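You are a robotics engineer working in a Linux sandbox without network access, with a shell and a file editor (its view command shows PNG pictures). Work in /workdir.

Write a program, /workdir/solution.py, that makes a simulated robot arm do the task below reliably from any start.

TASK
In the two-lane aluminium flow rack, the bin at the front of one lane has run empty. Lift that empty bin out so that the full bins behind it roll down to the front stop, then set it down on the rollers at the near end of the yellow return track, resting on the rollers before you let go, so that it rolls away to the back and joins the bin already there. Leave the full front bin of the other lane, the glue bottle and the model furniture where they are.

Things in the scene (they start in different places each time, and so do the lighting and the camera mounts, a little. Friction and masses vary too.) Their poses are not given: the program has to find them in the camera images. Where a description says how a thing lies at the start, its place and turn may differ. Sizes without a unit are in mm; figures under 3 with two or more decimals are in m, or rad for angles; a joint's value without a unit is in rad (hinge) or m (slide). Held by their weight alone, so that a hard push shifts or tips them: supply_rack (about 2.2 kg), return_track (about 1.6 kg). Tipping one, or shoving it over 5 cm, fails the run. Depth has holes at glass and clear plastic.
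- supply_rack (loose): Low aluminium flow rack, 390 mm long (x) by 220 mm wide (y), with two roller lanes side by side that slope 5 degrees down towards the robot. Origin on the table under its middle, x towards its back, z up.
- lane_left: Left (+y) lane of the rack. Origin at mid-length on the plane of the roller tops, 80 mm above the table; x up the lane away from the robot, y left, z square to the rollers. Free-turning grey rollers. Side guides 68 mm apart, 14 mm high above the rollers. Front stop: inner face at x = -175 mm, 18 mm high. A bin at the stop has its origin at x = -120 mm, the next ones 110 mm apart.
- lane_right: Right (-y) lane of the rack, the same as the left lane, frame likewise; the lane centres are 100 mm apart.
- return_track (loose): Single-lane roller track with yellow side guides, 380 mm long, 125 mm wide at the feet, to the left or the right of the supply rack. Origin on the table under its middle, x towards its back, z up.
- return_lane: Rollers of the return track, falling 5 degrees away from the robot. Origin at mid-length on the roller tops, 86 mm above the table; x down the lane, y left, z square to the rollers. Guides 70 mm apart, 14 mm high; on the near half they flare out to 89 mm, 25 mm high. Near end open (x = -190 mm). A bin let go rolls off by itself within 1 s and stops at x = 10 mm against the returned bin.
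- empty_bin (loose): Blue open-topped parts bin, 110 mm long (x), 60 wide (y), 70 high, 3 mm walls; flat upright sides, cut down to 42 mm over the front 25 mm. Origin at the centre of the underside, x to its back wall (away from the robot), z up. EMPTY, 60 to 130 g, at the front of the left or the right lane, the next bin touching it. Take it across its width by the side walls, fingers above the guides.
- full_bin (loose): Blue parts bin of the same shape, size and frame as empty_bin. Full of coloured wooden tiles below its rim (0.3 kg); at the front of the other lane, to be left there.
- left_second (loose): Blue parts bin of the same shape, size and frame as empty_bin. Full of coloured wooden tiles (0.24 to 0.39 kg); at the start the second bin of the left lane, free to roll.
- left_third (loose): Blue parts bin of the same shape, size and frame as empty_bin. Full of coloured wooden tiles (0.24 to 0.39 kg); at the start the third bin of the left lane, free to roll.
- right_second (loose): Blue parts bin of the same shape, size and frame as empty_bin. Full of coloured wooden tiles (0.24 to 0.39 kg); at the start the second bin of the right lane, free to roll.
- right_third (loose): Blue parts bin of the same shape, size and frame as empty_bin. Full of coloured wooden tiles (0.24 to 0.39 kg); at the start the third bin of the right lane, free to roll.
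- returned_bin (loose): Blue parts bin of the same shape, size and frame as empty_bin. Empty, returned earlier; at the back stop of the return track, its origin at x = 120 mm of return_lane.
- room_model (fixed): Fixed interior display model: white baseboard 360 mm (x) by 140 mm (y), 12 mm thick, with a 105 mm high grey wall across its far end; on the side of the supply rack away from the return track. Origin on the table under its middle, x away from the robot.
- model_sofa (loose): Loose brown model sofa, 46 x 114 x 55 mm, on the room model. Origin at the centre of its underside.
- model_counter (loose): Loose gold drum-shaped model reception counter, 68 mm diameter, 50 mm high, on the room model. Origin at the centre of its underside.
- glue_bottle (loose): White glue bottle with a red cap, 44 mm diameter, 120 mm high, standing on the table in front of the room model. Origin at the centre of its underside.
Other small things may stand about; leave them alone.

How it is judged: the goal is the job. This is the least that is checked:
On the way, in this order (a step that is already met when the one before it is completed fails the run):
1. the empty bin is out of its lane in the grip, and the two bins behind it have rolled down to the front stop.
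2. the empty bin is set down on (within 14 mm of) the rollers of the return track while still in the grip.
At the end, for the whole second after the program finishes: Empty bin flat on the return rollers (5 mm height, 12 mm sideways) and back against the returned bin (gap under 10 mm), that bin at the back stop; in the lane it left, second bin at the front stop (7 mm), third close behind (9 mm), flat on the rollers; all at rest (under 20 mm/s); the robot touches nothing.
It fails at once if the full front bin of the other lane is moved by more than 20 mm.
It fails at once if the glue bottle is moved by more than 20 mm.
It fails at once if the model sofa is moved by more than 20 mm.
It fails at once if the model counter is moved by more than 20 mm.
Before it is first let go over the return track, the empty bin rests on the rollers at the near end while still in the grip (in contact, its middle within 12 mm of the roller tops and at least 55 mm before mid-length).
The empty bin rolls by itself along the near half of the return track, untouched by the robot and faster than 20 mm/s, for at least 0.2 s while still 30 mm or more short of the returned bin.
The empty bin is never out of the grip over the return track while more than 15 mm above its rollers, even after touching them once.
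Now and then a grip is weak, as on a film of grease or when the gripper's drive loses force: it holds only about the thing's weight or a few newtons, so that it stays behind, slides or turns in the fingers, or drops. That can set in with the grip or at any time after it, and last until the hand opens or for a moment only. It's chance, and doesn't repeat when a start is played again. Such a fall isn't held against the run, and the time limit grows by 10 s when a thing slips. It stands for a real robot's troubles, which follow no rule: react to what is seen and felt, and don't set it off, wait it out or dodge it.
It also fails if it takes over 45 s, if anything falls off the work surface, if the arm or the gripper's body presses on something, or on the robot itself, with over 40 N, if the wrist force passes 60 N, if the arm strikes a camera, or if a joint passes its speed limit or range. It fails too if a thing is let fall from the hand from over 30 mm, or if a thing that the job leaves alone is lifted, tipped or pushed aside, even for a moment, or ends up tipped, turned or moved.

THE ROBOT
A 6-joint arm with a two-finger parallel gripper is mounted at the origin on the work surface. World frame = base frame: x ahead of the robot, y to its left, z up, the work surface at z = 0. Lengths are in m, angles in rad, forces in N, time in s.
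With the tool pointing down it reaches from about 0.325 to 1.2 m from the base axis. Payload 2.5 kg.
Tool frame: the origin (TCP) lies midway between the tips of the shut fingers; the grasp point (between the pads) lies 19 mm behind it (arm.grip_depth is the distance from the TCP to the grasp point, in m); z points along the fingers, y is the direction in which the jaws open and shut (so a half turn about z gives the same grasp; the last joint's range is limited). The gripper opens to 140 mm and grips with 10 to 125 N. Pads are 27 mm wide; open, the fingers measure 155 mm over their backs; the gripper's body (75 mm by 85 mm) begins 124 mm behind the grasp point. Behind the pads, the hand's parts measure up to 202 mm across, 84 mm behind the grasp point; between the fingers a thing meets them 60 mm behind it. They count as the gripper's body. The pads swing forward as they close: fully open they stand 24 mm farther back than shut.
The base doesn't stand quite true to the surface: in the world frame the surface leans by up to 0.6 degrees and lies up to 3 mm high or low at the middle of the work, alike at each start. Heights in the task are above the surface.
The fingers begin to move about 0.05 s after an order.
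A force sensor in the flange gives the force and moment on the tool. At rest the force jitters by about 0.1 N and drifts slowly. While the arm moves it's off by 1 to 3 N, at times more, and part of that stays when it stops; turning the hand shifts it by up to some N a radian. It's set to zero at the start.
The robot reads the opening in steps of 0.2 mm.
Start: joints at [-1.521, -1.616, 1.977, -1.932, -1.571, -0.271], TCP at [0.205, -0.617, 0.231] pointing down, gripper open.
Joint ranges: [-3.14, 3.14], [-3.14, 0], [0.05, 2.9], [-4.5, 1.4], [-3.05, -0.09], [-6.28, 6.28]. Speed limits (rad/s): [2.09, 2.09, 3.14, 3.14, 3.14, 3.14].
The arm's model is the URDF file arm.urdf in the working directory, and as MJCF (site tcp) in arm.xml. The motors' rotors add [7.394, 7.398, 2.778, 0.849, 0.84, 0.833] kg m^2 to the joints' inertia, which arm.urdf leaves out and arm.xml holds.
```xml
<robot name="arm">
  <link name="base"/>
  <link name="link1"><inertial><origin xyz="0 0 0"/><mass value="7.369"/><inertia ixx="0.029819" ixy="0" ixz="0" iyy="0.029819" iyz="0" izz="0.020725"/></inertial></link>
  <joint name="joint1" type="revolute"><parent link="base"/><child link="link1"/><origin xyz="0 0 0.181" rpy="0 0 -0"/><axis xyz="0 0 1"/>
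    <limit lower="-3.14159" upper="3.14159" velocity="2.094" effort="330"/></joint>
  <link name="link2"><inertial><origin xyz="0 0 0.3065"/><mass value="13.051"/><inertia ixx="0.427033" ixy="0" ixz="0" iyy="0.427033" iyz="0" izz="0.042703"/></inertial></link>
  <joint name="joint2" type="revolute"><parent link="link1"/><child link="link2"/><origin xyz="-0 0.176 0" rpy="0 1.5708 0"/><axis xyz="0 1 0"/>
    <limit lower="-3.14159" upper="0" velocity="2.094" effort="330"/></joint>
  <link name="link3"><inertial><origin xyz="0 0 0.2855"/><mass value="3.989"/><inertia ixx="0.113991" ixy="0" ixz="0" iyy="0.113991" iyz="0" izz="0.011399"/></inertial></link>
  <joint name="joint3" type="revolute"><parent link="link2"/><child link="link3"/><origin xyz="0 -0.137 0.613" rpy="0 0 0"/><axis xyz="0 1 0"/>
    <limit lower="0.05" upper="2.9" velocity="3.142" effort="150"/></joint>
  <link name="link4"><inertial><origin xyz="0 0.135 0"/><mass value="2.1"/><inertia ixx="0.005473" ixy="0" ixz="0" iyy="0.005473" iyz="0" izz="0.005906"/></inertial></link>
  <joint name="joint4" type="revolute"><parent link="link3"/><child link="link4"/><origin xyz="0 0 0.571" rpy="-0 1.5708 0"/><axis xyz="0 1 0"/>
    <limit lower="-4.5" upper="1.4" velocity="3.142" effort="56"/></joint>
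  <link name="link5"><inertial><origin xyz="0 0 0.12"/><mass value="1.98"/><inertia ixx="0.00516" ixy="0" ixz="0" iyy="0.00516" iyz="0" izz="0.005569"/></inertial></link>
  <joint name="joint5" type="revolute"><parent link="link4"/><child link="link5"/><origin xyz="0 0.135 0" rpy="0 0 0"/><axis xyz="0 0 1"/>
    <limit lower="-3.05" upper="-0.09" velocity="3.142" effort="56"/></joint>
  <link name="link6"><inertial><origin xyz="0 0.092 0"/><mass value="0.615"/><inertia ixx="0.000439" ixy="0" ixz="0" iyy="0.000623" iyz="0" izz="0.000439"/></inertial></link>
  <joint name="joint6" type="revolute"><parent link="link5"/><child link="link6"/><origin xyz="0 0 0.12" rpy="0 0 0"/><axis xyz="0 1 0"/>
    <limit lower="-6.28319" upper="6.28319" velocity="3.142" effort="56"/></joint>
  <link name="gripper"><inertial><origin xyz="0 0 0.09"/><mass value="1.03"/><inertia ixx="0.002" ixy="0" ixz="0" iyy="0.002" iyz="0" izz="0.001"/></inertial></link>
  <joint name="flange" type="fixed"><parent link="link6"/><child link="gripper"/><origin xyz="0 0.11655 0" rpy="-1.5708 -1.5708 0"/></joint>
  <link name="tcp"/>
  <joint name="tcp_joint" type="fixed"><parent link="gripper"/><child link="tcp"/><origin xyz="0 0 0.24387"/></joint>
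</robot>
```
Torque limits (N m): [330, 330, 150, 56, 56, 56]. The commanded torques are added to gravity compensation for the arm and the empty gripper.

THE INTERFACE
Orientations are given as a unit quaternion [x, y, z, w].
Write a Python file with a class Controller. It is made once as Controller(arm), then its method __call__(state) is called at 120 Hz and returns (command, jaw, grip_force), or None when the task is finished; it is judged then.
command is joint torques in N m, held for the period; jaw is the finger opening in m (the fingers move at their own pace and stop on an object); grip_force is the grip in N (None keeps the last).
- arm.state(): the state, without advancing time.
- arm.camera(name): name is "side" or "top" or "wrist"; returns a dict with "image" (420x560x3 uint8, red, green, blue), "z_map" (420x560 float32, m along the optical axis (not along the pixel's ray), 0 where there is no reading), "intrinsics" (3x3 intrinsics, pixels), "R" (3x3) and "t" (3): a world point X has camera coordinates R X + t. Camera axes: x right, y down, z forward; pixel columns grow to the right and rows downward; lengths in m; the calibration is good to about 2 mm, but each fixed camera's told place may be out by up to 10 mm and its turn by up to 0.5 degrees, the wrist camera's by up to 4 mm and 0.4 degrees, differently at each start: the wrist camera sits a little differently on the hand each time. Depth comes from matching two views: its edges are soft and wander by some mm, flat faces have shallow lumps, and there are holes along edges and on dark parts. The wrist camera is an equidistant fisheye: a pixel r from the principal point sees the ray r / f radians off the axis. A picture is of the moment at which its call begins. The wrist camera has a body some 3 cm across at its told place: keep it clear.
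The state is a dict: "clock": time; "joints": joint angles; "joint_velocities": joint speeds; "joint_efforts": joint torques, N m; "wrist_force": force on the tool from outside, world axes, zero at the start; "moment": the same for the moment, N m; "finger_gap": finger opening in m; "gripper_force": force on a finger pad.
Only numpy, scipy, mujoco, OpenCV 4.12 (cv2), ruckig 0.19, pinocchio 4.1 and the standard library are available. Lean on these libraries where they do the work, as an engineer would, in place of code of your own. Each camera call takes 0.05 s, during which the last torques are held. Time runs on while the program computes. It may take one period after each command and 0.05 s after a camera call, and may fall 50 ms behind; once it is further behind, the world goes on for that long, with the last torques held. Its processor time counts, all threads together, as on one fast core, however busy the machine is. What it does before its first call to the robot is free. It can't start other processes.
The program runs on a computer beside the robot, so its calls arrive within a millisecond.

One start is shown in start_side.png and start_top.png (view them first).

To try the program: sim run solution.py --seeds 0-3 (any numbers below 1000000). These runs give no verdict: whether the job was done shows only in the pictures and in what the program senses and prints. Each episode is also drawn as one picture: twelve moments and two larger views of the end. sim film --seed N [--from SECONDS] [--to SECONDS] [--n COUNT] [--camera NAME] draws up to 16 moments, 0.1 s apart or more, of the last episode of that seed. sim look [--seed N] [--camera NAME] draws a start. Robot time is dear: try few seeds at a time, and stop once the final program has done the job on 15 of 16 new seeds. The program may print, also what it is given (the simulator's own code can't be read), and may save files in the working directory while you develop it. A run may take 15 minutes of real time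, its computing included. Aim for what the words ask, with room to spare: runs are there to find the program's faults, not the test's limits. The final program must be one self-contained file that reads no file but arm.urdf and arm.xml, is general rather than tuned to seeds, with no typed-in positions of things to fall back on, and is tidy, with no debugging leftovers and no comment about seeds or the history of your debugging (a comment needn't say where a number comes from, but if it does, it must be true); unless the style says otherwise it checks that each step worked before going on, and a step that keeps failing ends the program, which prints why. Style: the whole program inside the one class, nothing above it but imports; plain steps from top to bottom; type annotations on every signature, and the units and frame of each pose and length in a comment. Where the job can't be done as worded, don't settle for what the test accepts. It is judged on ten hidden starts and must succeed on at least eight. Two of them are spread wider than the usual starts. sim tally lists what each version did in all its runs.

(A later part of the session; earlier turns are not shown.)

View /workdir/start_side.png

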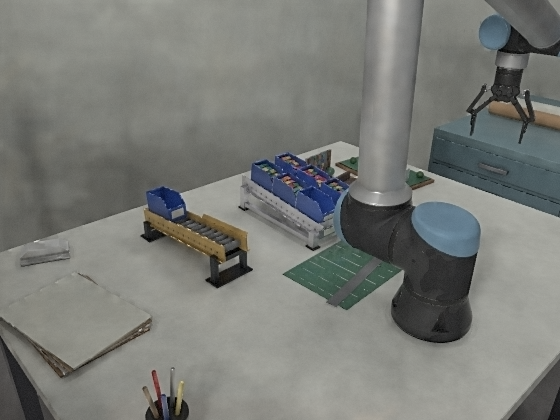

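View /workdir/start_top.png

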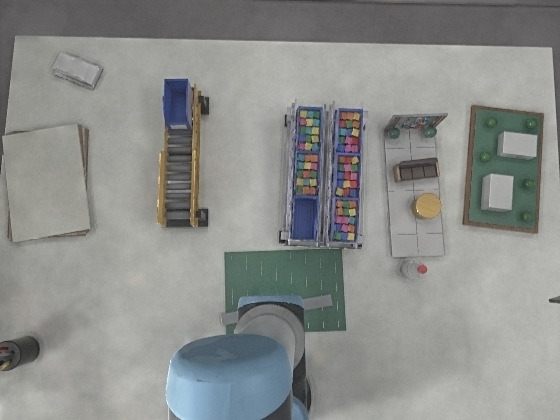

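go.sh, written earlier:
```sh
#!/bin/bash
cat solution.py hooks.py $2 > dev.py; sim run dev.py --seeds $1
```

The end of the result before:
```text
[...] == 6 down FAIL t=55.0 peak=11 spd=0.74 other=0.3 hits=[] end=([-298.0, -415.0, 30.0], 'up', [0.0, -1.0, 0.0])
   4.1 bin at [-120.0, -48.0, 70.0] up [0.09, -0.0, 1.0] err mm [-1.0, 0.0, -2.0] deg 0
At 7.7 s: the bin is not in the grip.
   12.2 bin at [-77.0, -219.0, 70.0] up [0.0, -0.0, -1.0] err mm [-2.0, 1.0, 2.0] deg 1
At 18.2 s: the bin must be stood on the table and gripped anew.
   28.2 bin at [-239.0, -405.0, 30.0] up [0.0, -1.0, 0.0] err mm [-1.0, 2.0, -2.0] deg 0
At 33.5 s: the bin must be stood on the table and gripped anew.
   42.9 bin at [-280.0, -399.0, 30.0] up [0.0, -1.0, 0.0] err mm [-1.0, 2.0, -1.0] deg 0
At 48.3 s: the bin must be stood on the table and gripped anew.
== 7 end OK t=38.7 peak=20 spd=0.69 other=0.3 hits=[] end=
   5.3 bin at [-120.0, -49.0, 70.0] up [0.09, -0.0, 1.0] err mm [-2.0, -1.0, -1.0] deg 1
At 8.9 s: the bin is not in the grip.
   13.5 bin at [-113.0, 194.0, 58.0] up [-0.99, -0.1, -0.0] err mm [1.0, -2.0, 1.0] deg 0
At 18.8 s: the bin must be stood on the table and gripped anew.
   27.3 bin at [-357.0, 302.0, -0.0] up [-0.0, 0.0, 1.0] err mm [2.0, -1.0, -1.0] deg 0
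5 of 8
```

```bash
cd /workdir; python - <<'E'
s=open('solution.py').read()
def rep(a,b,n=1):
    global s
    assert s.count(a)==n,(s.count(a),a); s=s.replace(a,b)
rep('''        request.max_acceleration = [1.2] * 3 + [4.0] * 3  # m/s^2, rad/s^2
        request.max_jerk = [10.0] * 3 + [30.0] * 3  # m/s^3, rad/s^3
''','''        briskness = 2.0 if self.held is None and speed > 0.2 else 1.0  # for the empty hand in free space
        request.max_acceleration = briskness * np.array([1.2] * 3 + [4.0] * 3)  # m/s^2, rad/s^2
        request.max_jerk = briskness * np.array([10.0] * 3 + [30.0] * 3)  # m/s^3, rad/s^3
''')
rep("[speed] * 3 + [1.8, 1.0, 1.0]","[speed] * 3 + [2.2, 1.3, 1.3]")
rep("for pace in (1.0, 0.7, 0.5, 0.3):","for pace in (1.0, 0.8, 0.6, 0.45, 0.3):")
rep('''        yield from self.wait_for_jaw()
        if not (yield from self.move(grasp, speed=0.08''','''        yield from self.wait_for_jaw()
        if self.fallen:
            yield from self.travel(grasp @ self.pose(z=0.06), speed=0.2)
        if not (yield from self.move(grasp, speed=0.08''')
rep("speed=0.15 if self.fallen else 0.35","speed=0.18 if self.fallen else 0.35")
open('solution.py','w').write(s)
s=open('mock.py').read()
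s=s.replace("            return super().choose_grasp(view)","""            r=super().choose_grasp(view); H=np.linalg.inv(r[0])@c.bin; print('       grasp w',r[1],'bin z in hand',H[:3,2].round(2)) if c.fallen else 0; return r
        def let_go(c,*a):
            if c.fallen: print('       %.1f let go at'%arm.d.time,desc(arm.bp('empty')),'believed',desc(c.bin))
            yield from super().let_go(*a)""")
open('mock.py','w').write(s)
E
export OMP_NUM_THREADS=1 OPENBLAS_NUM_THREADS=1; python mock.py place 2,5,6,10
```

```text
== 2 down OK t=49.9 peak=15 spd=0.72 other=0.3 hits=[] end=
   4.7 bin at [-120.0, 49.0, 70.0] up [0.09, 0.0, 1.0] err mm [1.0, 1.0, 0.0] deg 0
At 8.2 s: the bin is not in the grip.
   11.9 bin at [-125.0, 192.0, 70.0] up [0.0, -0.0, -1.0] err mm [-1.0, -1.0, -0.0] deg 1
       grasp w 0.06 bin z in hand [ 0.42 -0.   -0.91]
At 16.8 s: the bin must be stood on the table and gripped anew.
       21.0 let go at ([283.0, 329.0, 61.0], 'up', [-1.0, -0.0, -0.09]) believed ([284.0, 330.0, 62.0], 'up', [-1.0, -0.0, -0.08])
   27.5 bin at [-303.0, 428.0, 55.0] up [-1.0, -0.0, 0.0] err mm [-0.0, 0.0, -1.0] deg 1
       grasp w 0.06 bin z in hand [ 1.   -0.   -0.01]
At 32.4 s: the bin must be stood on the table and gripped anew.
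       36.4 let go at ([272.0, 316.0, 27.0], 'up', [-0.5, -0.0, 0.87]) believed ([272.0, 316.0, 27.0], 'up', [-0.5, 0.0, 0.86])
   39.7 bin at [-314.0, 415.0, -0.0] up [-0.0, 0.0, 1.0] err mm [-2.0, 1.0, 1.0] deg 2
       grasp w 0.06 bin z in hand [ 0. -0.  1.]
       48.5 let go at ([478.0, 230.0, 97.0], 'up', [-0.09, 0.0, 1.0]) believed ([479.0, 230.0, 97.0], 'up', [-0.08, 0.0, 1.0])
== 5 side OK t=49.5 peak=13 spd=0.73 other=0.3 hits=[] end=
   5.0 bin at [-120.0, -51.0, 70.0] up [0.09, 0.0, 1.0] err mm [0.0, -1.0, -0.0] deg 0
At 8.6 s: the bin is not in the grip.
   12.4 bin at [-151.0, 163.0, 30.0] up [-0.0, 1.0, 0.0] err mm [3.0, 0.0, -3.0] deg 1
       grasp w 0.11 bin z in hand [ 0.93 -0.   -0.38]
At 17.6 s: the bin must be stood on the table and gripped anew.
       22.1 let go at ([215.0, 366.0, 24.0], 'up', [-0.0, 0.79, 0.62]) believed ([216.0, 369.0, 22.0], 'up', [0.0, 0.79, 0.62])
   29.0 bin at [-421.0, 313.0, 30.0] up [-0.0, 1.0, 0.0] err mm [2.0, 0.0, 1.0] deg 0
       grasp w 0.11 bin z in hand [ 1. -0. -0.]
At 34.0 s: the bin must be stood on the table and gripped anew.
       37.8 let go at ([190.0, 372.0, 15.0], 'up', [-0.0, 0.5, 0.87]) believed ([189.0, 372.0, 16.0], 'up', [0.0, 0.5, 0.87])
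   40.8 bin at [-435.0, 346.0, -0.0] up [-0.0, 0.0, 1.0] err mm [-0.0, 0.0, 0.0] deg 2
       grasp w 0.06 bin z in hand [ 0. -0.  1.]
       48.0 let go at ([436.0, 309.0, 97.0], 'up', [-0.09, 0.0, 1.0]) believed ([436.0, 309.0, 97.0], 'up', [-0.09, 0.0, 1.0])
== 6 down FAIL t=35.5 peak=11 spd=0.55 other=0.3 hits=[] end=([-77.0, -224.0, 70.0], 'up', [0.0, 0.0, -1.0])
   3.6 bin at [-120.0, -48.0, 70.0] up [0.09, -0.0, 1.0] err mm [-1.0, 1.0, -2.0] deg 0
At 7.2 s: the bin is not in the grip.
At 12.5 s: the pose of the fallen bin is unclear.
At 16.4 s: the pose of the fallen bin is unclear.
At 20.3 s: the pose of the fallen bin is unclear.
At 24.2 s: the pose of the fallen bin is unclear.
At 28.1 s: the pose of the fallen bin is unclear.
At 31.6 s: the pose of the fallen bin is unclear.
At 35.5 s: the pose of the fallen bin is unclear.
Giving up: the bin is not returned after 8 attempts.
== 10 down FAIL t=55.0 peak=15 spd=0.74 other=0.3 hits=[] end=([-65.0, 365.0, 85.0], 'up', [-0.09, 0.0, 1.0])
   5.1 bin at [-120.0, -50.0, 70.0] up [0.09, 0.0, 1.0] err mm [-1.0, 0.0, -0.0] deg 0
At 8.7 s: the bin is not in the grip.
At 14.0 s: the pose of the fallen bin is unclear.
At 17.5 s: the pose of the fallen bin is unclear.
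   19.9 bin at [-172.0, 235.0, 70.0] up [0.0, -0.0, -1.0] err mm [-1.0, -1.0, 1.0] deg 1
       grasp w 0.11 bin z in hand [-0.36  0.   -0.93]
At 24.6 s: the bin must be stood on the table and gripped anew.
       29.0 let go at ([276.0, 411.0, 39.0], 'up', [0.0, -0.99, -0.14]) believed ([275.0, 411.0, 40.0], 'up', [0.0, -0.99, -0.15])
   33.5 bin at [-324.0, 508.0, 30.0] up [0.0, -1.0, 0.0] err mm [3.0, 1.0, 0.0] deg 1
       grasp w 0.11 bin z in hand [-0.91 -0.    0.42]
At 38.1 s: the bin must be stood on the table and gripped anew.
       42.3 let go at ([235.0, 400.0, 3.0], 'up', [0.0, -0.08, 1.0]) believed ([234.0, 399.0, 4.0], 'up', [-0.0, -0.09, 1.0])
   44.8 bin at [-366.0, 494.0, -0.0] up [-0.0, 0.0, 1.0] err mm [0.0, 0.0, -1.0] deg 1
       grasp w 0.06 bin z in hand [ 0. -0.  1.]
       53.7 let go at ([407.0, 259.0, 97.0], 'up', [-0.09, -0.0, 1.0]) believed ([406.0, 259.0, 96.0], 'up', [-0.08, -0.01, 1.0])
2 of 4
```

```bash
cd /workdir; python - <<'E'
s=open('solution.py').read()
def rep(a,b,n=1):
    global s
    assert s.count(a)==n,(s.count(a),a); s=s.replace(a,b)
rep('''        depth = view["z_map"]  # m, along the optical axis
        columns, rows''','''        depth = view["nearest"]  # m, along the optical axis
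        columns, rows''')
rep('''        hsv = cv2.cvtColor(view["image"], cv2.COLOR_RGB2HSV)
''','''        view["nearest"] = valid * cv2.erode(np.where(valid, depth, np.float32(9)), np.ones((3, 3)))  # m, firmer edges
        hsv = cv2.cvtColor(view["image"], cv2.COLOR_RGB2HSV)
''')
rep('''        turn = np.clip(-np.arctan2(forward, up), -1.05, 1.05) if abs(across) < 0.7 else 0.0  # rad, hand pitch
''','''        most = 1.2 if up < -0.1 else 1.05  # rad
        turn = np.clip(-np.arctan2(forward, up), -most, most) if abs(across) < 0.7 else 0.0  # rad, hand pitch
''')
open('solution.py','w').write(s)
E
export OMP_NUM_THREADS=1 OPENBLAS_NUM_THREADS=1; python mock.py place 5,6,10,14 | grep -v "let go\|grasp w"; python mock.py slip 100-123 | grep -v "let go\|grasp w\|-120.0"
```

```bash
cd /workdir; cat >> hooks.py <<'E'
    def show(s,T): return (T[:3,3]*1e3).round(1).tolist(), Rotation.from_matrix(T[:3,:3]).as_rotvec(degrees=True).round(1).tolist()
    def choose_grasp(s,p):
        r=super().choose_grasp(p); print('  %.1f grasp'%s.state['clock'],s.show(s.bin),r[1:],'in hand',s.show(np.linalg.inv(r[0])@s.bin),'track',(s.track[:2,3]*1e3).round().tolist()); return r
    def let_go(s,*a):
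        print('  %.1f let go'%s.state['clock'],s.show(np.linalg.inv(s.track)@s.bin),'pad N %.0f'%s.state['gripper_force']); yield from super().let_go(*a)
    def check_parked(s):
        yield from super().check_parked(); print('  parked',s.show(np.linalg.inv(s.track)@s.bin))
E
./go.sh 4-9
```

```text
== 5 side OK t=35.6 peak=13 spd=0.73 other=0.3 hits=[] end=
   5.0 bin at [-120.0, -51.0, 70.0] up [0.09, 0.0, 1.0] err mm [0.0, -1.0, -0.0] deg 0
At 8.6 s: the bin is not in the grip.
   12.4 bin at [-151.0, 163.0, 30.0] up [-0.0, 1.0, 0.0] err mm [3.0, 0.0, -3.0] deg 1
At 17.6 s: the bin must be stood on the table and gripped anew.
   27.0 bin at [-408.0, 345.0, -0.0] up [-0.0, 0.0, 1.0] err mm [-0.0, -1.0, -0.0] deg 0
== 6 down FAIL t=55.0 peak=11 spd=0.79 other=0.3 hits=[] end=([-349.0, -473.0, -0.0], 'up', [-0.0, 0.0, 1.0])
   3.6 bin at [-120.0, -48.0, 70.0] up [0.09, -0.0, 1.0] err mm [-1.0, 1.0, -2.0] deg 0
At 7.2 s: the bin is not in the grip.
   11.0 bin at [-77.0, -224.0, 70.0] up [0.0, 0.0, -1.0] err mm [1.0, -0.0, 2.0] deg 0
At 15.5 s: the bin must be stood on the table and gripped anew.
   25.2 bin at [-323.0, -468.0, 30.0] up [-0.0, 1.0, 0.0] err mm [1.0, -2.0, -2.0] deg 1
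At 27.9 s: the arm cannot make the next move.
   32.5 bin at [-323.0, -468.0, 30.0] up [-0.0, 1.0, 0.0] err mm [1.0, -2.0, -1.0] deg 1
At 35.7 s: the arm cannot make the next move.
   40.3 bin at [-323.0, -468.0, 30.0] up [-0.0, 1.0, 0.0] err mm [1.0, -2.0, -2.0] deg 0
At 45.4 s: the bin must be stood on the table and gripped anew.
   52.2 bin at [-349.0, -473.0, -0.0] up [-0.0, 0.0, 1.0] err mm [-0.0, 0.0, -1.0] deg 2
== 10 down OK t=47.5 peak=22 spd=0.77 other=0.3 hits=[] end=
   5.1 bin at [-120.0, -50.0, 70.0] up [0.09, 0.0, 1.0] err mm [-1.0, 0.0, -0.0] deg 0
At 8.7 s: the bin is not in the grip.
   12.5 bin at [-172.0, 235.0, 70.0] up [0.0, 0.0, -1.0] err mm [-1.0, -1.0, 1.0] deg 0
At 17.2 s: the bin must be stood on the table and gripped anew.
   26.1 bin at [-380.0, 470.0, 30.0] up [0.0, -1.0, 0.0] err mm [2.0, 0.0, 0.0] deg 1
At 30.7 s: the bin must be stood on the table and gripped anew.
   37.1 bin at [-408.0, 474.0, -0.0] up [-0.0, 0.0, 1.0] err mm [-0.0, -1.0, 0.0] deg 2
== 14 down FAIL t=55.0 peak=11 spd=0.77 other=0.3 hits=[] end=([-1.0, -341.0, 85.0], 'up', [-0.09, 0.0, 1.0])
   3.5 bin at [-120.0, -51.0, 70.0] up [0.09, 0.0, 1.0] err mm [-1.0, 1.0, -1.0] deg 0
At 7.1 s: the bin is not in the grip.
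   10.8 bin at [-138.0, -195.0, 70.0] up [0.0, 0.0, -1.0] err mm [2.0, -0.0, 1.0] deg 180
At 15.9 s: the bin must be stood on the table and gripped anew.
   25.3 bin at [-395.0, -430.0, 30.0] up [-0.0, 1.0, 0.0] err mm [0.0, -1.0, -1.0] deg 1
At 27.9 s: the arm cannot make the next move.
   32.3 bin at [-395.0, -430.0, 30.0] up [-0.0, 1.0, 0.0] err mm [1.0, -1.0, -1.0] deg 0
At 37.7 s: the bin must be stood on the table and gripped anew.
   44.7 bin at [-432.0, -404.0, -0.0] up [-0.0, 0.0, 1.0] err mm [-0.0, -2.0, -1.0] deg 1
2 of 4
== 100 [0.29, 0.15, 1.1, 1.0] OK t=16.0 peak=42 spd=0.62 other=0.3 hits=[] end=
At 7.9 s: the grip is too weak to lift the bin.
== 101 [0.97, 0.15, 0.5, 0.0] OK t=10.9 peak=18 spd=0.49 other=0.3 hits=[] end=
== 102 [4.44, 99.0, 0.5, 0.0] OK t=11.6 peak=24 spd=0.54 other=0.3 hits=[] end=
== 103 [2.72, 0.15, 0.5, 0.0] OK t=11.9 peak=13 spd=0.66 other=0.3 hits=[] end=
At 8.5 s: the bin has shifted in the fingers; making up for it.
At 8.7 s: the bin has shifted in the fingers; making up for it.
== 104 [1.14, 99.0, 1.1, 1.0] OK t=19.5 peak=47 spd=0.61 other=0.3 hits=[] end=
At 11.5 s: the bin is not in the grip.
   12.8 bin at [-51.0, 363.0, 103.0] up [-0.09, -0.28, 0.96] err mm [-3.0, -1.0, 2.0] deg 1
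== 105 [0.36, 99.0, 0.5, 1.0] OK t=14.0 peak=18 spd=0.52 other=0.3 hits=[] end=
At 6.4 s: the grip is too weak to lift the bin.
== 106 [3.26, 0.15, 1.1, 0.0] OK t=12.5 peak=8 spd=0.62 other=0.3 hits=[] end=
At 9.3 s: the bin has shifted in the fingers; making up for it.
== 107 [3.92, 0.15, 3.0, 1.0] OK t=10.5 peak=13 spd=0.54 other=0.3 hits=[] end=
== 108 [3.66, 99.0, 1.1, 0.0] OK t=10.7 peak=22 spd=0.53 other=0.3 hits=[] end=
== 109 [2.16, 99.0, 1.1, 1.0] OK t=12.5 peak=8 spd=0.63 other=0.3 hits=[] end=
== 110 [2.19, 0.15, 0.5, 1.0] OK t=32.6 peak=15 spd=0.73 other=0.3 hits=[] end=
At 8.2 s: the bin is not in the grip.
   11.9 bin at [-121.0, 214.0, 125.0] up [-0.09, -0.96, 0.25] err mm [3.0, 2.0, -2.0] deg 1
At 15.8 s: the bin must be stood on the table and gripped anew.
   22.4 bin at [-240.0, 381.0, -0.0] up [-0.0, 0.0, 1.0] err mm [0.0, -0.0, -2.0] deg 1
== 111 [2.44, 0.15, 1.1, 0.0] OK t=11.2 peak=16 spd=0.53 other=0.3 hits=[] end=
At 7.6 s: the bin has shifted in the fingers; making up for it.
== 112 [4.3, 0.15, 1.1, 0.0] OK t=11.1 peak=17 spd=0.51 other=0.3 hits=[] end=
== 113 [2.94, 99.0, 1.1, 1.0] OK t=11.6 peak=7 spd=0.54 other=0.3 hits=[] end=
== 114 [4.87, 99.0, 0.5, 0.0] OK t=10.6 peak=13 spd=0.53 other=0.3 hits=[] end=
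== 115 [0.81, 0.15, 3.0, 1.0] OK t=12.5 peak=14 spd=0.66 other=0.3 hits=[] end=
== 116 [1.16, 99.0, 1.1, 0.0] OK t=47.0 peak=20 spd=0.71 other=0.3 hits=[] end=
At 6.4 s: the bin is not in the grip.
   9.7 bin at [-298.0, 51.0, 70.0] up [0.0, -0.0, -1.0] err mm [4.0, -1.0, 2.0] deg 180
At 15.3 s: the bin must be stood on the table and gripped anew.
   24.9 bin at [-341.0, 332.0, 30.0] up [-0.0, 1.0, 0.0] err mm [1.0, -1.0, 2.0] deg 0
At 30.1 s: the bin must be stood on the table and gripped anew.
   37.2 bin at [-348.0, 324.0, -0.0] up [-0.0, 0.0, 1.0] err mm [-2.0, -1.0, -1.0] deg 1
== 117 [4.68, 99.0, 1.1, 0.0] OK t=10.8 peak=11 spd=0.52 other=0.3 hits=[] end=
== 118 [3.31, 0.15, 1.1, 1.0] OK t=10.5 peak=12 spd=0.53 other=0.3 hits=[] end=
== 119 [1.89, 0.15, 3.0, 0.0] OK t=10.6 peak=12 spd=0.53 other=0.3 hits=[] end=
== 120 [3.59, 99.0, 3.0, 1.0] OK t=22.9 peak=21 spd=0.53 other=0.3 hits=[] end=
At 9.2 s: the bin is not in the grip.
   10.4 bin at [-81.0, -321.0, 179.0] up [0.09, 0.0, 1.0] err mm [-1.0, -0.0, -2.0] deg 1
At 13.0 s: the bin is not in the grip.
   15.5 bin at [47.0, -326.0, 85.0] up [-0.09, -0.0, 1.0] err mm [-1.0, -0.0, -2.0] deg 1
== 121 [1.45, 99.0, 1.1, 0.0] OK t=15.2 peak=15 spd=0.54 other=0.3 hits=[] end=
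At 6.3 s: the bin has shifted in the fingers; making up for it.
At 6.5 s: the bin is not in the grip.
   8.0 bin at [-127.0, -71.0, 139.0] up [0.09, -0.0, 1.0] err mm [-0.0, -0.0, 2.0] deg 0
== 122 [0.63, 99.0, 1.1, 1.0] OK t=19.4 peak=25 spd=0.62 other=0.3 hits=[] end=
At 7.6 s: the bin is not in the grip.
== 123 [4.99, 99.0, 0.9, 1.0] OK t=10.9 peak=18 spd=0.50 other=0.3 hits=[] end=
24 of 24
```

```text
seed 4: ran (12.76 s, 0.07 s of it while the program computed)
  peaks (forces smoothed over 0.04 s; joint_speed as a share of its limit): {'wrist_N': 6.76, 'joint_speed': 0.52}
  printed:
    TAG 19770
      3.8 grasp ([517.6, 19.3, 64.9], [-0.0, -5.2, -7.2]) (0.06, 0.086) in hand ([-4.0, 0.0, -28.0], [0.0, -0.0, 0.0]) track [584.0, -355.0]
      10.0 let go ([-119.6, -0.7, 0.5], [-0.3, -0.1, 0.2]) pad N 51
      parked ([8.5, 0.6, 0.9], [-0.2, -0.3, 4.6])
    Done: the queue has rolled down and the empty bin has joined the returned one.
seed 5: ran (13.72 s, 0.06 s of it while the program computed)
  peaks (forces smoothed over 0.04 s; joint_speed as a share of its limit): {'wrist_N': 5.93, 'joint_speed': 0.69}
  printed:
    TAG 14338
      5.0 grasp ([449.3, -38.3, 64.2], [-0.3, -5.3, -3.6]) (0.06, 0.086) in hand ([-4.0, 0.0, -28.0], [0.0, -0.0, 0.0]) track [475.0, 279.0]
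      11.0 let go ([-119.3, 0.2, 2.2], [0.0, -0.2, -0.1]) pad N 51
      parked ([11.7, -3.8, 1.8], [-0.7, -0.0, 1.6])
    Done: the queue has rolled down and the empty bin has joined the returned one.
seed 6: ran (13.89 s, 0.15 s of it while the program computed)
  peaks (forces smoothed over 0.04 s; joint_speed as a share of its limit): {'wrist_N': 6.94, 'joint_speed': 0.6}
  printed:
    TAG 7082
      5.0 grasp ([481.9, 49.0, 69.1], [0.2, -5.4, -1.9]) (0.06, 0.086) in hand ([-4.0, 0.0, -28.0], [-0.0, -0.0, 0.0]) track [597.0, 332.0]
      10.7 let go ([-119.6, -0.1, 1.1], [-0.2, -0.0, -0.3]) pad N 51
      parked ([11.0, 1.0, 0.7], [-0.4, 0.0, -0.1])
    Done: the queue has rolled down and the empty bin has joined the returned one.
seed 7: ran (13.02 s, 0.07 s of it while the program computed)
  peaks (forces smoothed over 0.04 s; joint_speed as a share of its limit): {'wrist_N': 7.91, 'joint_speed': 0.52}
  printed:
    TAG 12671
      3.9 grasp ([427.4, 85.2, 66.4], [0.3, -5.0, -4.2]) (0.06, 0.086) in hand ([-4.0, 0.0, -28.0], [0.0, -0.0, 0.0]) track [518.0, -329.0]
      10.3 let go ([-119.2, -0.6, 1.5], [0.1, -0.3, -0.2]) pad N 51
      parked ([8.9, -1.4, 1.8], [-0.3, -0.4, 3.6])
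    Done: the queue has rolled down and the empty bin has joined the returned one.
seed 8: ran (13.54 s, 0.09 s of it while the program computed)
  peaks (forces smoothed over 0.04 s; joint_speed as a share of its limit): {'wrist_N': 6.83, 'joint_speed': 0.6}
  printed:
    TAG 18272
      4.7 grasp ([454.2, 85.1, 67.1], [0.3, -5.1, 5.0]) (0.06, 0.086) in hand ([-4.0, 0.0, -28.0], [0.0, 0.0, 0.0]) track [584.0, 302.0]
      10.4 let go ([-119.2, -0.1, 0.8], [-0.4, -0.3, 0.1]) pad N 51
      parked ([10.4, 0.5, 1.1], [-0.4, -0.1, 0.1])
    Done: the queue has rolled down and the empty bin has joined the returned one.
seed 9: stopped at 24.58 s: the program stopped with an error, or used up its computing time (24.58 s)
  peaks (forces smoothed over 0.04 s; joint_speed as a share of its limit): {'wrist_N': 6.63, 'joint_speed': 0.66}
  printed:
    Traceback (most recent call last):
      File "/workdir/dev.py", line 868, in __call__
        if r is None: s.dump()
                      ~~~~~~^^
      File "/workdir/dev.py", line 871, in dump
        pickle.dump(dict(views=s.views,log=np.array(s.log)),open(f'd/r_{s.tag}.pkl','wb'))
        ~~~~~~~~~~~^^^^^^^^^^^^^^^^^^^^^^^^^^^^^^^^^^^^^^^^^^^^^^^^^^^^^^^^^^^^^^^^^^^^^^^
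    OSError: [Errno 27] File too large
    TAG 26097
      4.7 grasp ([418.9, -71.4, 68.6], [0.5, -5.5, 4.8]) (0.06, 0.086) in hand ([-4.0, 0.0, -28.0], [-0.0, -0.0, 0.0]) track [490.0, 250.0]
      10.5 let go ([-119.6, 0.1, 0.8], [0.3, -0.0, -0.0]) pad N 51
    At 14.7 s: the bin has not rolled up to the returned bin.
    At 15.9 s: the empty bin is not in sight.
    At 17.3 s: the empty bin is not in sight.
    At 18.8 s: the empty bin is not in sight.
    At 20.2 s: the empty bin is not in sight.
    At 21.6 s: the empty bin is not in sight.
    At 23.1 s: the empty bin is not in sight.
    At 24.5 s: the empty bin is not in sight.
    Giving up: the bin is not returned after 8 attempts.
seed 4 drawn, picture: /workdir/pics/film_16_4.png
seed 5 drawn, picture: /workdir/pics/film_16_5.png
seed 6 drawn, picture: /workdir/pics/film_16_6.png
seed 7 drawn, picture: /workdir/pics/film_16_7.png
seed 8 drawn, picture: /workdir/pics/film_16_8.png
seed 9 drawn, picture: /workdir/pics/film_16_9.png
6 run
```

View /workdir/pics/film_16_9.png

```bash
cd /workdir; ls -la d/r_26097.pkl; sim film --seed 9 --from 10.2 --to 14 --n 12 --camera wrist
```

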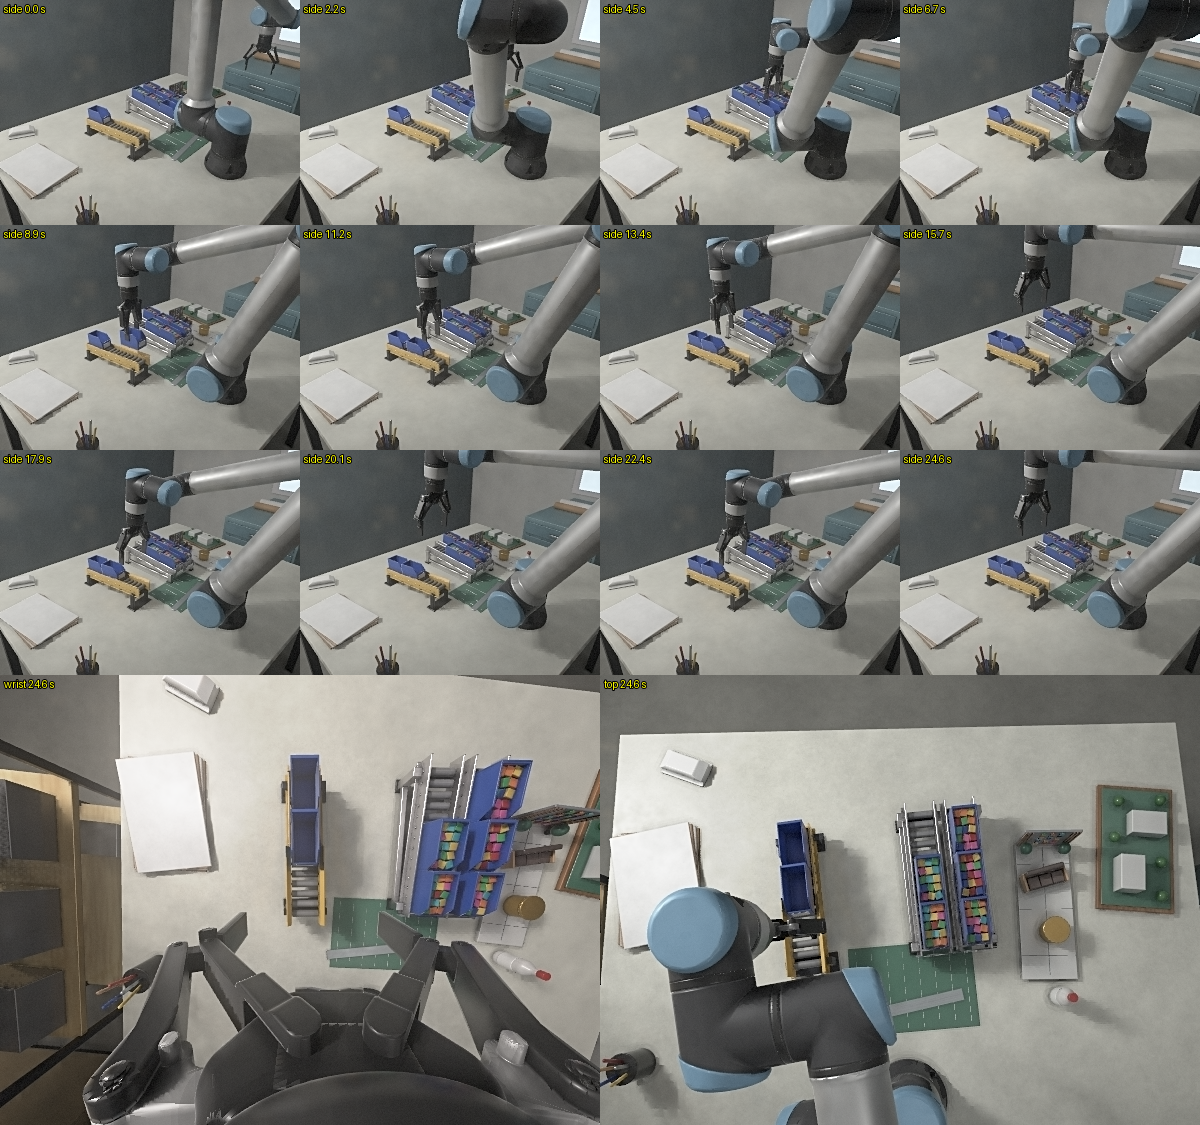

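```text
-rw-r--r-- 1 agent agent 67108864 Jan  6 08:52 d/r_26097.pkl
picture: /workdir/pics/part_0_9.png
```

```bash
cd /workdir; python - <<'E'
import pickle,numpy as np,cv2,re
raw=open('d/r_26097.pkl','rb').read()
n=420*560*3; tag=b'B'+n.to_bytes(4,'little'); tag2=b'\x96'+n.to_bytes(8,'little')
pos=[m.end() for m in re.finditer(re.escape(tag),raw)]+[m.end() for m in re.finditer(re.escape(tag2),raw)]
ims=[np.frombuffer(raw[p:p+n],np.uint8).reshape(420,560,3) for p in pos if p+n<len(raw)]
print(len(ims))
from viz import grid
sel=[ims[i] for i in (0,3,10,-12,-1)]
rows=[[],[],[]]
for im in sel:
    im=im[:320,130:460]; h=cv2.cvtColor(np.ascontiguousarray(im),cv2.COLOR_RGB2HSV)
    rows[0].append(im[...,::-1]); rows[1].append(cv2.applyColorMap(h[...,1]*((h[...,0]>102)&(h[...,0]<130)).astype(np.uint8),cv2.COLORMAP_TURBO))
    rows[2].append(np.dstack([cv2.inRange(h,(104,t,25),(128,255,255)) for t in (35,55,90)]))
cv2.imwrite('m.png',grid(rows))
h=cv2.cvtColor(ims[-1],cv2.COLOR_RGB2HSV); print(h[60:200:8,300])
E
```

View /workdir/m.png

```text
41
[[118  74  83]
 [115 117 100]
 [117 101  78]
 [118  71  68]
 [122  57  58]
 [119  72  74]
 [119  74  76]
 [119  70  80]
 [118  77  80]
 [119  73  80]
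 [118  63  77]
 [117  89  77]
 [ 12  26  50]
 [ 10  20  76]
 [ 17  22  80]
 [ 13  16 111]
 [ 15  23  87]
 [ 17  20 112]]
```

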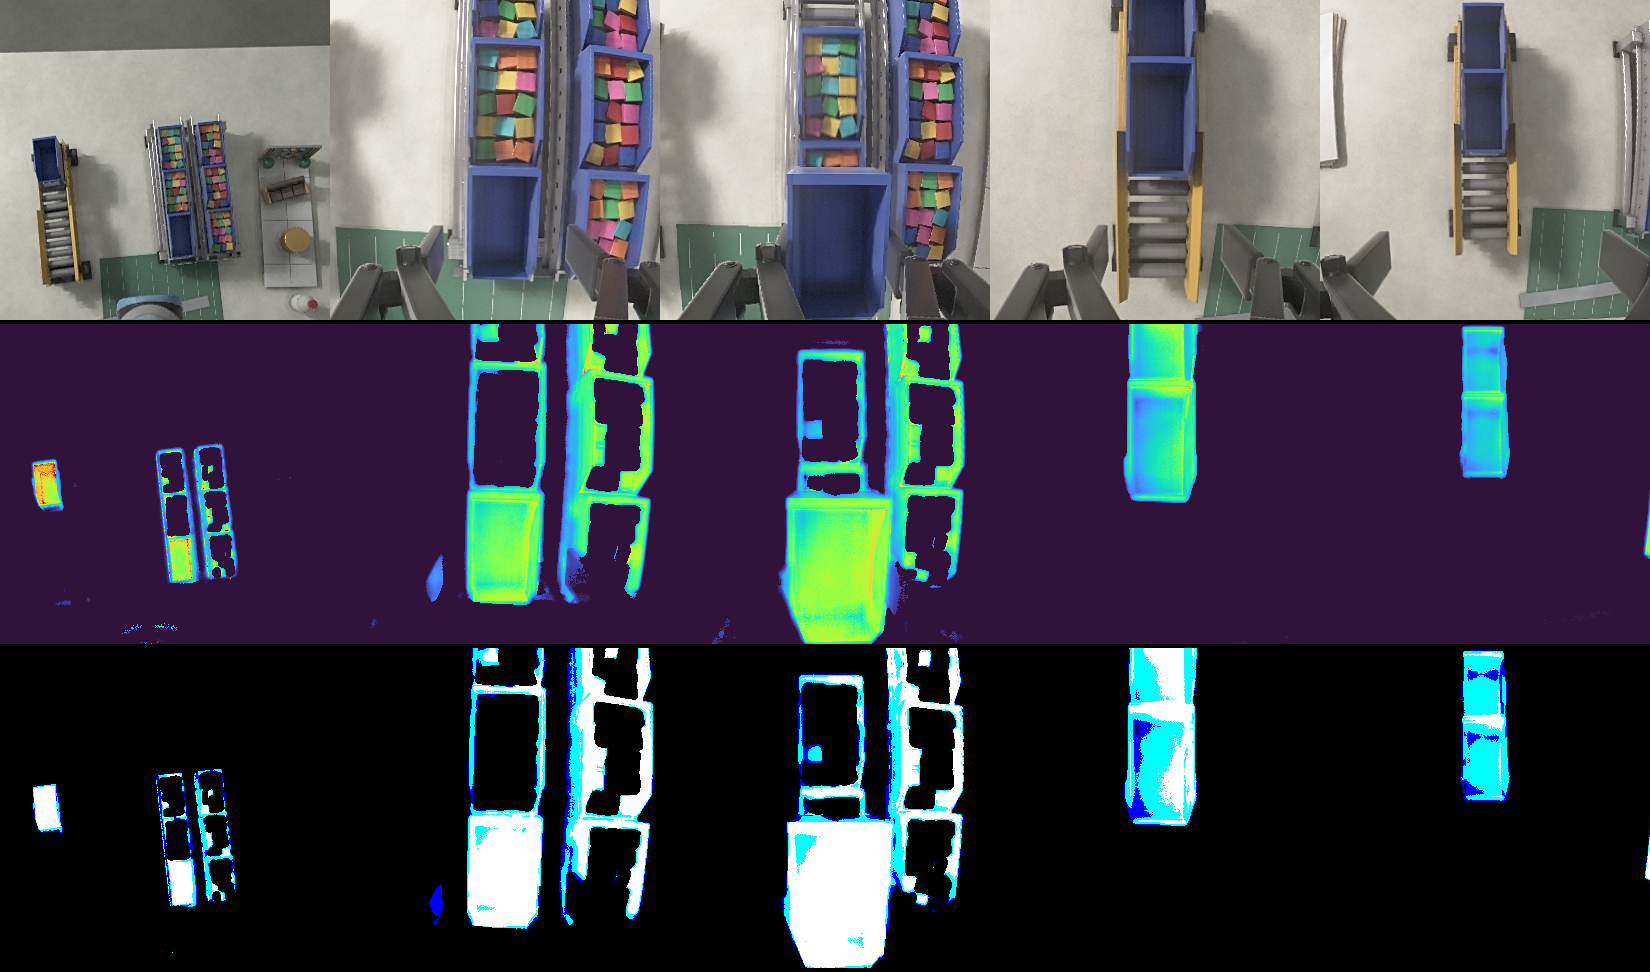

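```bash
cd /workdir; python - <<'E'
s=open('solution.py').read()
def rep(a,b,n=1):
    global s
    assert s.count(a)==n,(s.count(a),a); s=s.replace(a,b)
rep('''        hsv = cv2.cvtColor(view["image"], cv2.COLOR_RGB2HSV)
        view["blue_image"] = cv2.inRange(hsv, (104, 90, 25), (125, 255, 255)) > 0
''','''        sample = view["image"][::6, ::6].reshape(-1, 3) + 1.0
        tint = np.median(sample / sample.mean(axis=1, keepdims=True), axis=0)  # most of the picture is grey
        hsv = cv2.cvtColor(cv2.transform(view["image"], np.diag(tint.min() / tint)), cv2.COLOR_RGB2HSV)
        view["blue_image"] = cv2.inRange(hsv, (105, 42, 15), (130, 255, 255)) > 0
''')
rep("(16, 80, 50), (33, 255, 255)","(15, 55, 35), (34, 255, 255)")
rep('''        seen = (behind < 0.005) & view["blue_image"][rows, columns]''','''        seen = (np.abs(behind) < 0.005) | ((behind < 0) & view["blue_image"][rows, columns])''')
rep('''"""Shares of a bin's faces at `pose` where the wrist camera sees blue, and sees past them."""''','''"""Shares of a bin's faces at `pose` that the wrist picture bears out, and that it sees through.

        A face is borne out by a reading on it, or by blue in front of it: the bin hides parts of itself.
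        """''')
open('solution.py','w').write(s)
s=open('hooks.py').read()
s=s.replace("s.views.append(dict(view,name","if len(s.views)<6 or s.held is None or len(s.log)%3==0: s.views.append(dict(view,z_map=view['z_map'].astype(np.float16),name").replace("views=s.views,","views=s.views[:50],")
open('hooks.py','w').write(s)
E
rm d/r_26097.pkl
cat > t2.py <<'E'
import pickle,numpy as np,solution,glob,cv2,sys
class A:
    def state(s): return dict(clock=0.,joints=np.array([-1.521, -1.616, 1.977, -1.932, -1.571, -0.271]),joint_velocities=np.zeros(6))
c=solution.Controller(A())
def sc(c,v,pose):
    blue=v['points'][v['blue']]
    for r in(.02,.01):
        near=blue[c.inside(blue,pose,c.BIN_LOW-r,c.BIN_HIGH+r)]; pose,e=c.fit(c.bin_shape,near,v['eye'],pose,r)
    return np.round([e,*c.bin_match(v,pose)],2)
def run(g):
    try:
        while 1: next(g)
    except StopIteration as e: return e.value
def dev(v):
    c.camera_shift=v['shift']; return c.develop(dict(v,z_map=v['z_map'].astype(np.float32)),v['name'])
for f in sorted(glob.glob('d/r_*.pkl')):
    V=pickle.load(open(f,'rb'))['views']
    if len(sys.argv)>1 and not any(a in f for a in sys.argv[1:]): continue
    sco=[]; mp=solution.Controller.match_plan
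    def m(l):
        r=run(mp(c,l)); sco.append(round(float(r[1]),2)); yield; return r
    def look(n): yield; return dev(V[0])
    c.match_plan=m; c.look=look; run(c.survey())
    w=dev(V[2]); y=w['points'][w['yellow']]; g=y[c.inside(y,c.track,(-0.24, -0.08, -0.005), (0.2, 0.08, 0.045))]
    T,e=c.fit(c.guide_shape,g,w['eye'],c.track,.02); al=g[c.inside(g,T,(-0.25, -0.05, 0), (0.2, 0.05, 0.03))]; T=T@c.pose(x=np.percentile(c.local(al,T)[:,0],.2)+.19)
    w=dev(V[3]); B=V[5]['lane']@c.pose(x=-.12); H=[v for v in V if 'held' in v]
    n=[]
    pts=w['points'][~w['own_hand']]; c.bin=c.refit_bin(w,B); c.table_z=T[2,3]-.086; ch=solution.Controller.count_in_hand
    c.count_in_hand=lambda *a:(n.append(ch(c,*a)),n[-1])[1]; c.choose_grasp(pts)
    print(f,sco,'guides %.2f'%e,(c.local(T[:3,3],V[5]['track'])*1e3).round(1),'lane',sc(c,w,B),'full',sc(c,w,B@c.pose(x=.11)),'held',sc(c,dev(H[len(H)//2]),H[len(H)//2]['hand']@H[len(H)//2]['held']),'end',sc(c,dev(V[-1]),T@c.pose(x=.01)),n)
E
python t2.py
```

```text
d/r_12671.pkl [0.7, 0.73] guides 0.90 [-0.8  0.4  0.6] lane [0.94 0.98 0.01] full [0.78 0.27 0.06] held [0.96 0.95 0.02] end [0.95 0.98 0.01] [0, 0]
d/r_14338.pkl [0.73, 0.74] guides 0.92 [-0.  -0.3 -0.6] lane [0.9  0.98 0.01] full [0.54 0.41 0.02] held [0.95 0.96 0.02] end [0.95 0.99 0.  ] [0, 0]
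d/r_15683.pkl [0.73, 0.69] guides 0.86 [-2.1  0.9  0.4] lane [0.93 0.97 0.02] full [0.55 0.35 0.06] held [0.97 0.94 0.01] end [0.97 1.   0.  ] [0, 0]
d/r_18272.pkl [0.71, 0.72] guides 0.91 [-0.1  0.8 -0.1] lane [0.93 0.99 0.01] full [0.73 0.26 0.02] held [0.96 0.95 0.02] end [0.95 0.99 0.  ] [0, 0]
d/r_19770.pkl [0.72, 0.69] guides 0.91 [-0.   0.5 -0.1] lane [0.96 0.98 0.01] full [0.8  0.28 0.06] held [0.96 0.96 0.01] end [0.95 1.   0.  ] [0, 0]
d/r_2775.pkl [0.73, 0.71] guides 0.88 [-3.9 -0.   0. ] lane [0.93 0.98 0.01] full [0.78 0.27 0.02] held [0.95 0.96 0.01] end [0.95 0.99 0.  ] [0, 0]
d/r_32604.pkl [0.69, 0.73] guides 0.90 [-4.   0.  -0.2] lane [0.89 0.99 0.  ] full [0.59 0.4  0.06] held [0.96 0.94 0.02] end [0.96 1.   0.  ] [0, 0]
d/r_7082.pkl [0.68, 0.72] guides 0.88 [-0.9  0.1 -0.6] lane [0.95 0.99 0.01] full [0.8  0.31 0.03] held [0.97 0.93 0.02] end [0.97 0.99 0.  ] [0, 0]
d/r_7786.pkl [0.72, 0.73] guides 0.89 [-3.8  0.3  0.1] lane [0.94 0.98 0.01] full [0.76 0.33 0.02] held [0.63 0.12 0.4 ] end [0.77 0.21 0.22] [0, 0]
```

```bash
cd /workdir; python - <<'E'
s=open('solution.py').read()
def rep(a,b,n=1):
    global s
    assert s.count(a)==n,(s.count(a),a); s=s.replace(a,b)
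rep('''        if np.hypot(x, y) < 0.28:
            return False
''','''        approach = (hand @ self.pose(z=0.53))[:2, 3]  # m, world: the same before the hand comes down
        if min(np.hypot(x, y), np.hypot(*approach)) < 0.26:
            return False
''')
rep("speed=0.04, limit=4.0","speed=0.025, limit=4.0")
rep("(0.40, 0.46, 0.52)","(0.43, 0.49, 0.55)")
open('solution.py','w').write(s)
E
cat > t3.py <<'E'
exec(open('t2.py').read().split('for f in sorted')[0])
import time
ims=[]
for f in sorted(glob.glob('d/r_*.pkl')):
    V=pickle.load(open(f,'rb'))['views']
    def look(n): yield; return dev(V[0])
    c.look=look; run(c.survey()); c.held=c.pose(z=-.028); c.hand=lambda:c.pose(.42,(c.lane[1,3]+c.track[1,3])/2,.2)
    im=V[0]['image'][...,::-1].copy()
    for turn,col in((0,(0,255,0)),(1.05,(0,0,255)),(-1.2,(255,0,0))):
        t=time.time(); g=c.free_spot(turn); t=time.time()-t; p=V[0]['intrinsics']@(V[0]['R']@g[:3,3]+V[0]['t']); cv2.circle(im,tuple((p[:2]/p[2]).astype(int)),14 if turn>0 else 10,col,2); print(f,g[:2,3].round(2),'%.2f s'%t)
    ims.append(im)
cv2.imwrite('m.png',np.vstack([np.hstack(ims[i*3:i*3+3]) for i in range(3)]))
E
export OMP_NUM_THREADS=1 OPENBLAS_NUM_THREADS=1; python t3.py | tail -9; python mock.py slip 104,120,122,100
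```

View /workdir/m.png

```text
d/r_32604.pkl [ 0.21 -0.38] 0.03 s
d/r_32604.pkl [ 0.2  -0.35] 0.03 s
d/r_32604.pkl [ 0.19 -0.35] 0.03 s
d/r_7082.pkl [0.26 0.34] 0.02 s
d/r_7082.pkl [0.22 0.33] 0.02 s
d/r_7082.pkl [0.16 0.36] 0.03 s
d/r_7786.pkl [ 0.27 -0.33] 0.03 s
d/r_7786.pkl [ 0.25 -0.31] 0.03 s
d/r_7786.pkl [ 0.19 -0.35] 0.04 s
== 104 [1.14, 99.0, 1.1, 1.0] OK t=12.9 peak=27 spd=0.61 other=0.3 hits=[] end=
   5.3 bin at [-120.0, -52.0, 70.0] up [0.09, 0.0, 1.0] err mm [-2.0, -0.0, 2.0] deg 0
== 120 [3.59, 99.0, 3.0, 1.0] OK t=26.1 peak=20 spd=0.53 other=0.3 hits=[] end=
   3.6 bin at [-120.0, -50.0, 70.0] up [0.09, 0.0, 1.0] err mm [-1.0, -0.0, -2.0] deg 0
At 9.2 s: the bin is not in the grip.
At 11.1 s: the empty bin is not in sight.
At 12.5 s: the empty bin is not in sight.
   13.2 bin at [-84.0, -322.0, 178.0] up [0.09, -0.0, 1.0] err mm [-1.0, -0.0, -2.0] deg 0
       grasp w 0.06 bin z in hand [-0. -0.  1.]
       15.2 let go at ([460.0, -255.0, 96.0], 'up', [-0.09, 0.0, 1.0]) believed ([457.0, -256.0, 176.0], 'up', [0.09, -0.0, 1.0])
At 16.1 s: the bin is not in the grip.
   18.7 bin at [47.0, -325.0, 85.0] up [-0.09, -0.0, 1.0] err mm [-1.0, -0.0, -2.0] deg 0
       grasp w 0.06 bin z in hand [0. 0. 1.]
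       24.6 let go at ([459.0, -255.0, 97.0], 'up', [-0.09, 0.0, 1.0]) believed ([457.0, -255.0, 95.0], 'up', [-0.08, 0.0, 1.0])
== 122 [0.63, 99.0, 1.1, 1.0] OK t=19.5 peak=8 spd=0.62 other=0.3 hits=[] end=
   5.2 bin at [-120.0, -50.0, 70.0] up [0.09, 0.0, 1.0] err mm [-3.0, -1.0, 0.0] deg 0
At 7.6 s: the bin is not in the grip.
   11.1 bin at [-120.0, -52.0, 70.0] up [0.09, 0.02, 1.0] err mm [-4.0, -0.0, 0.0] deg 0
       grasp w 0.06 bin z in hand [-0. -0.  1.]
       18.1 let go at ([451.0, 292.0, 97.0], 'up', [-0.09, -0.0, 1.0]) believed ([447.0, 292.0, 97.0], 'up', [-0.09, -0.01, 1.0])
== 100 [0.29, 0.15, 1.1, 1.0] OK t=12.9 peak=14 spd=0.62 other=0.3 hits=[] end=
   5.3 bin at [-120.0, -50.0, 70.0] up [0.09, 0.0, 1.0] err mm [2.0, 1.0, 1.0] deg 0
4 of 4
```

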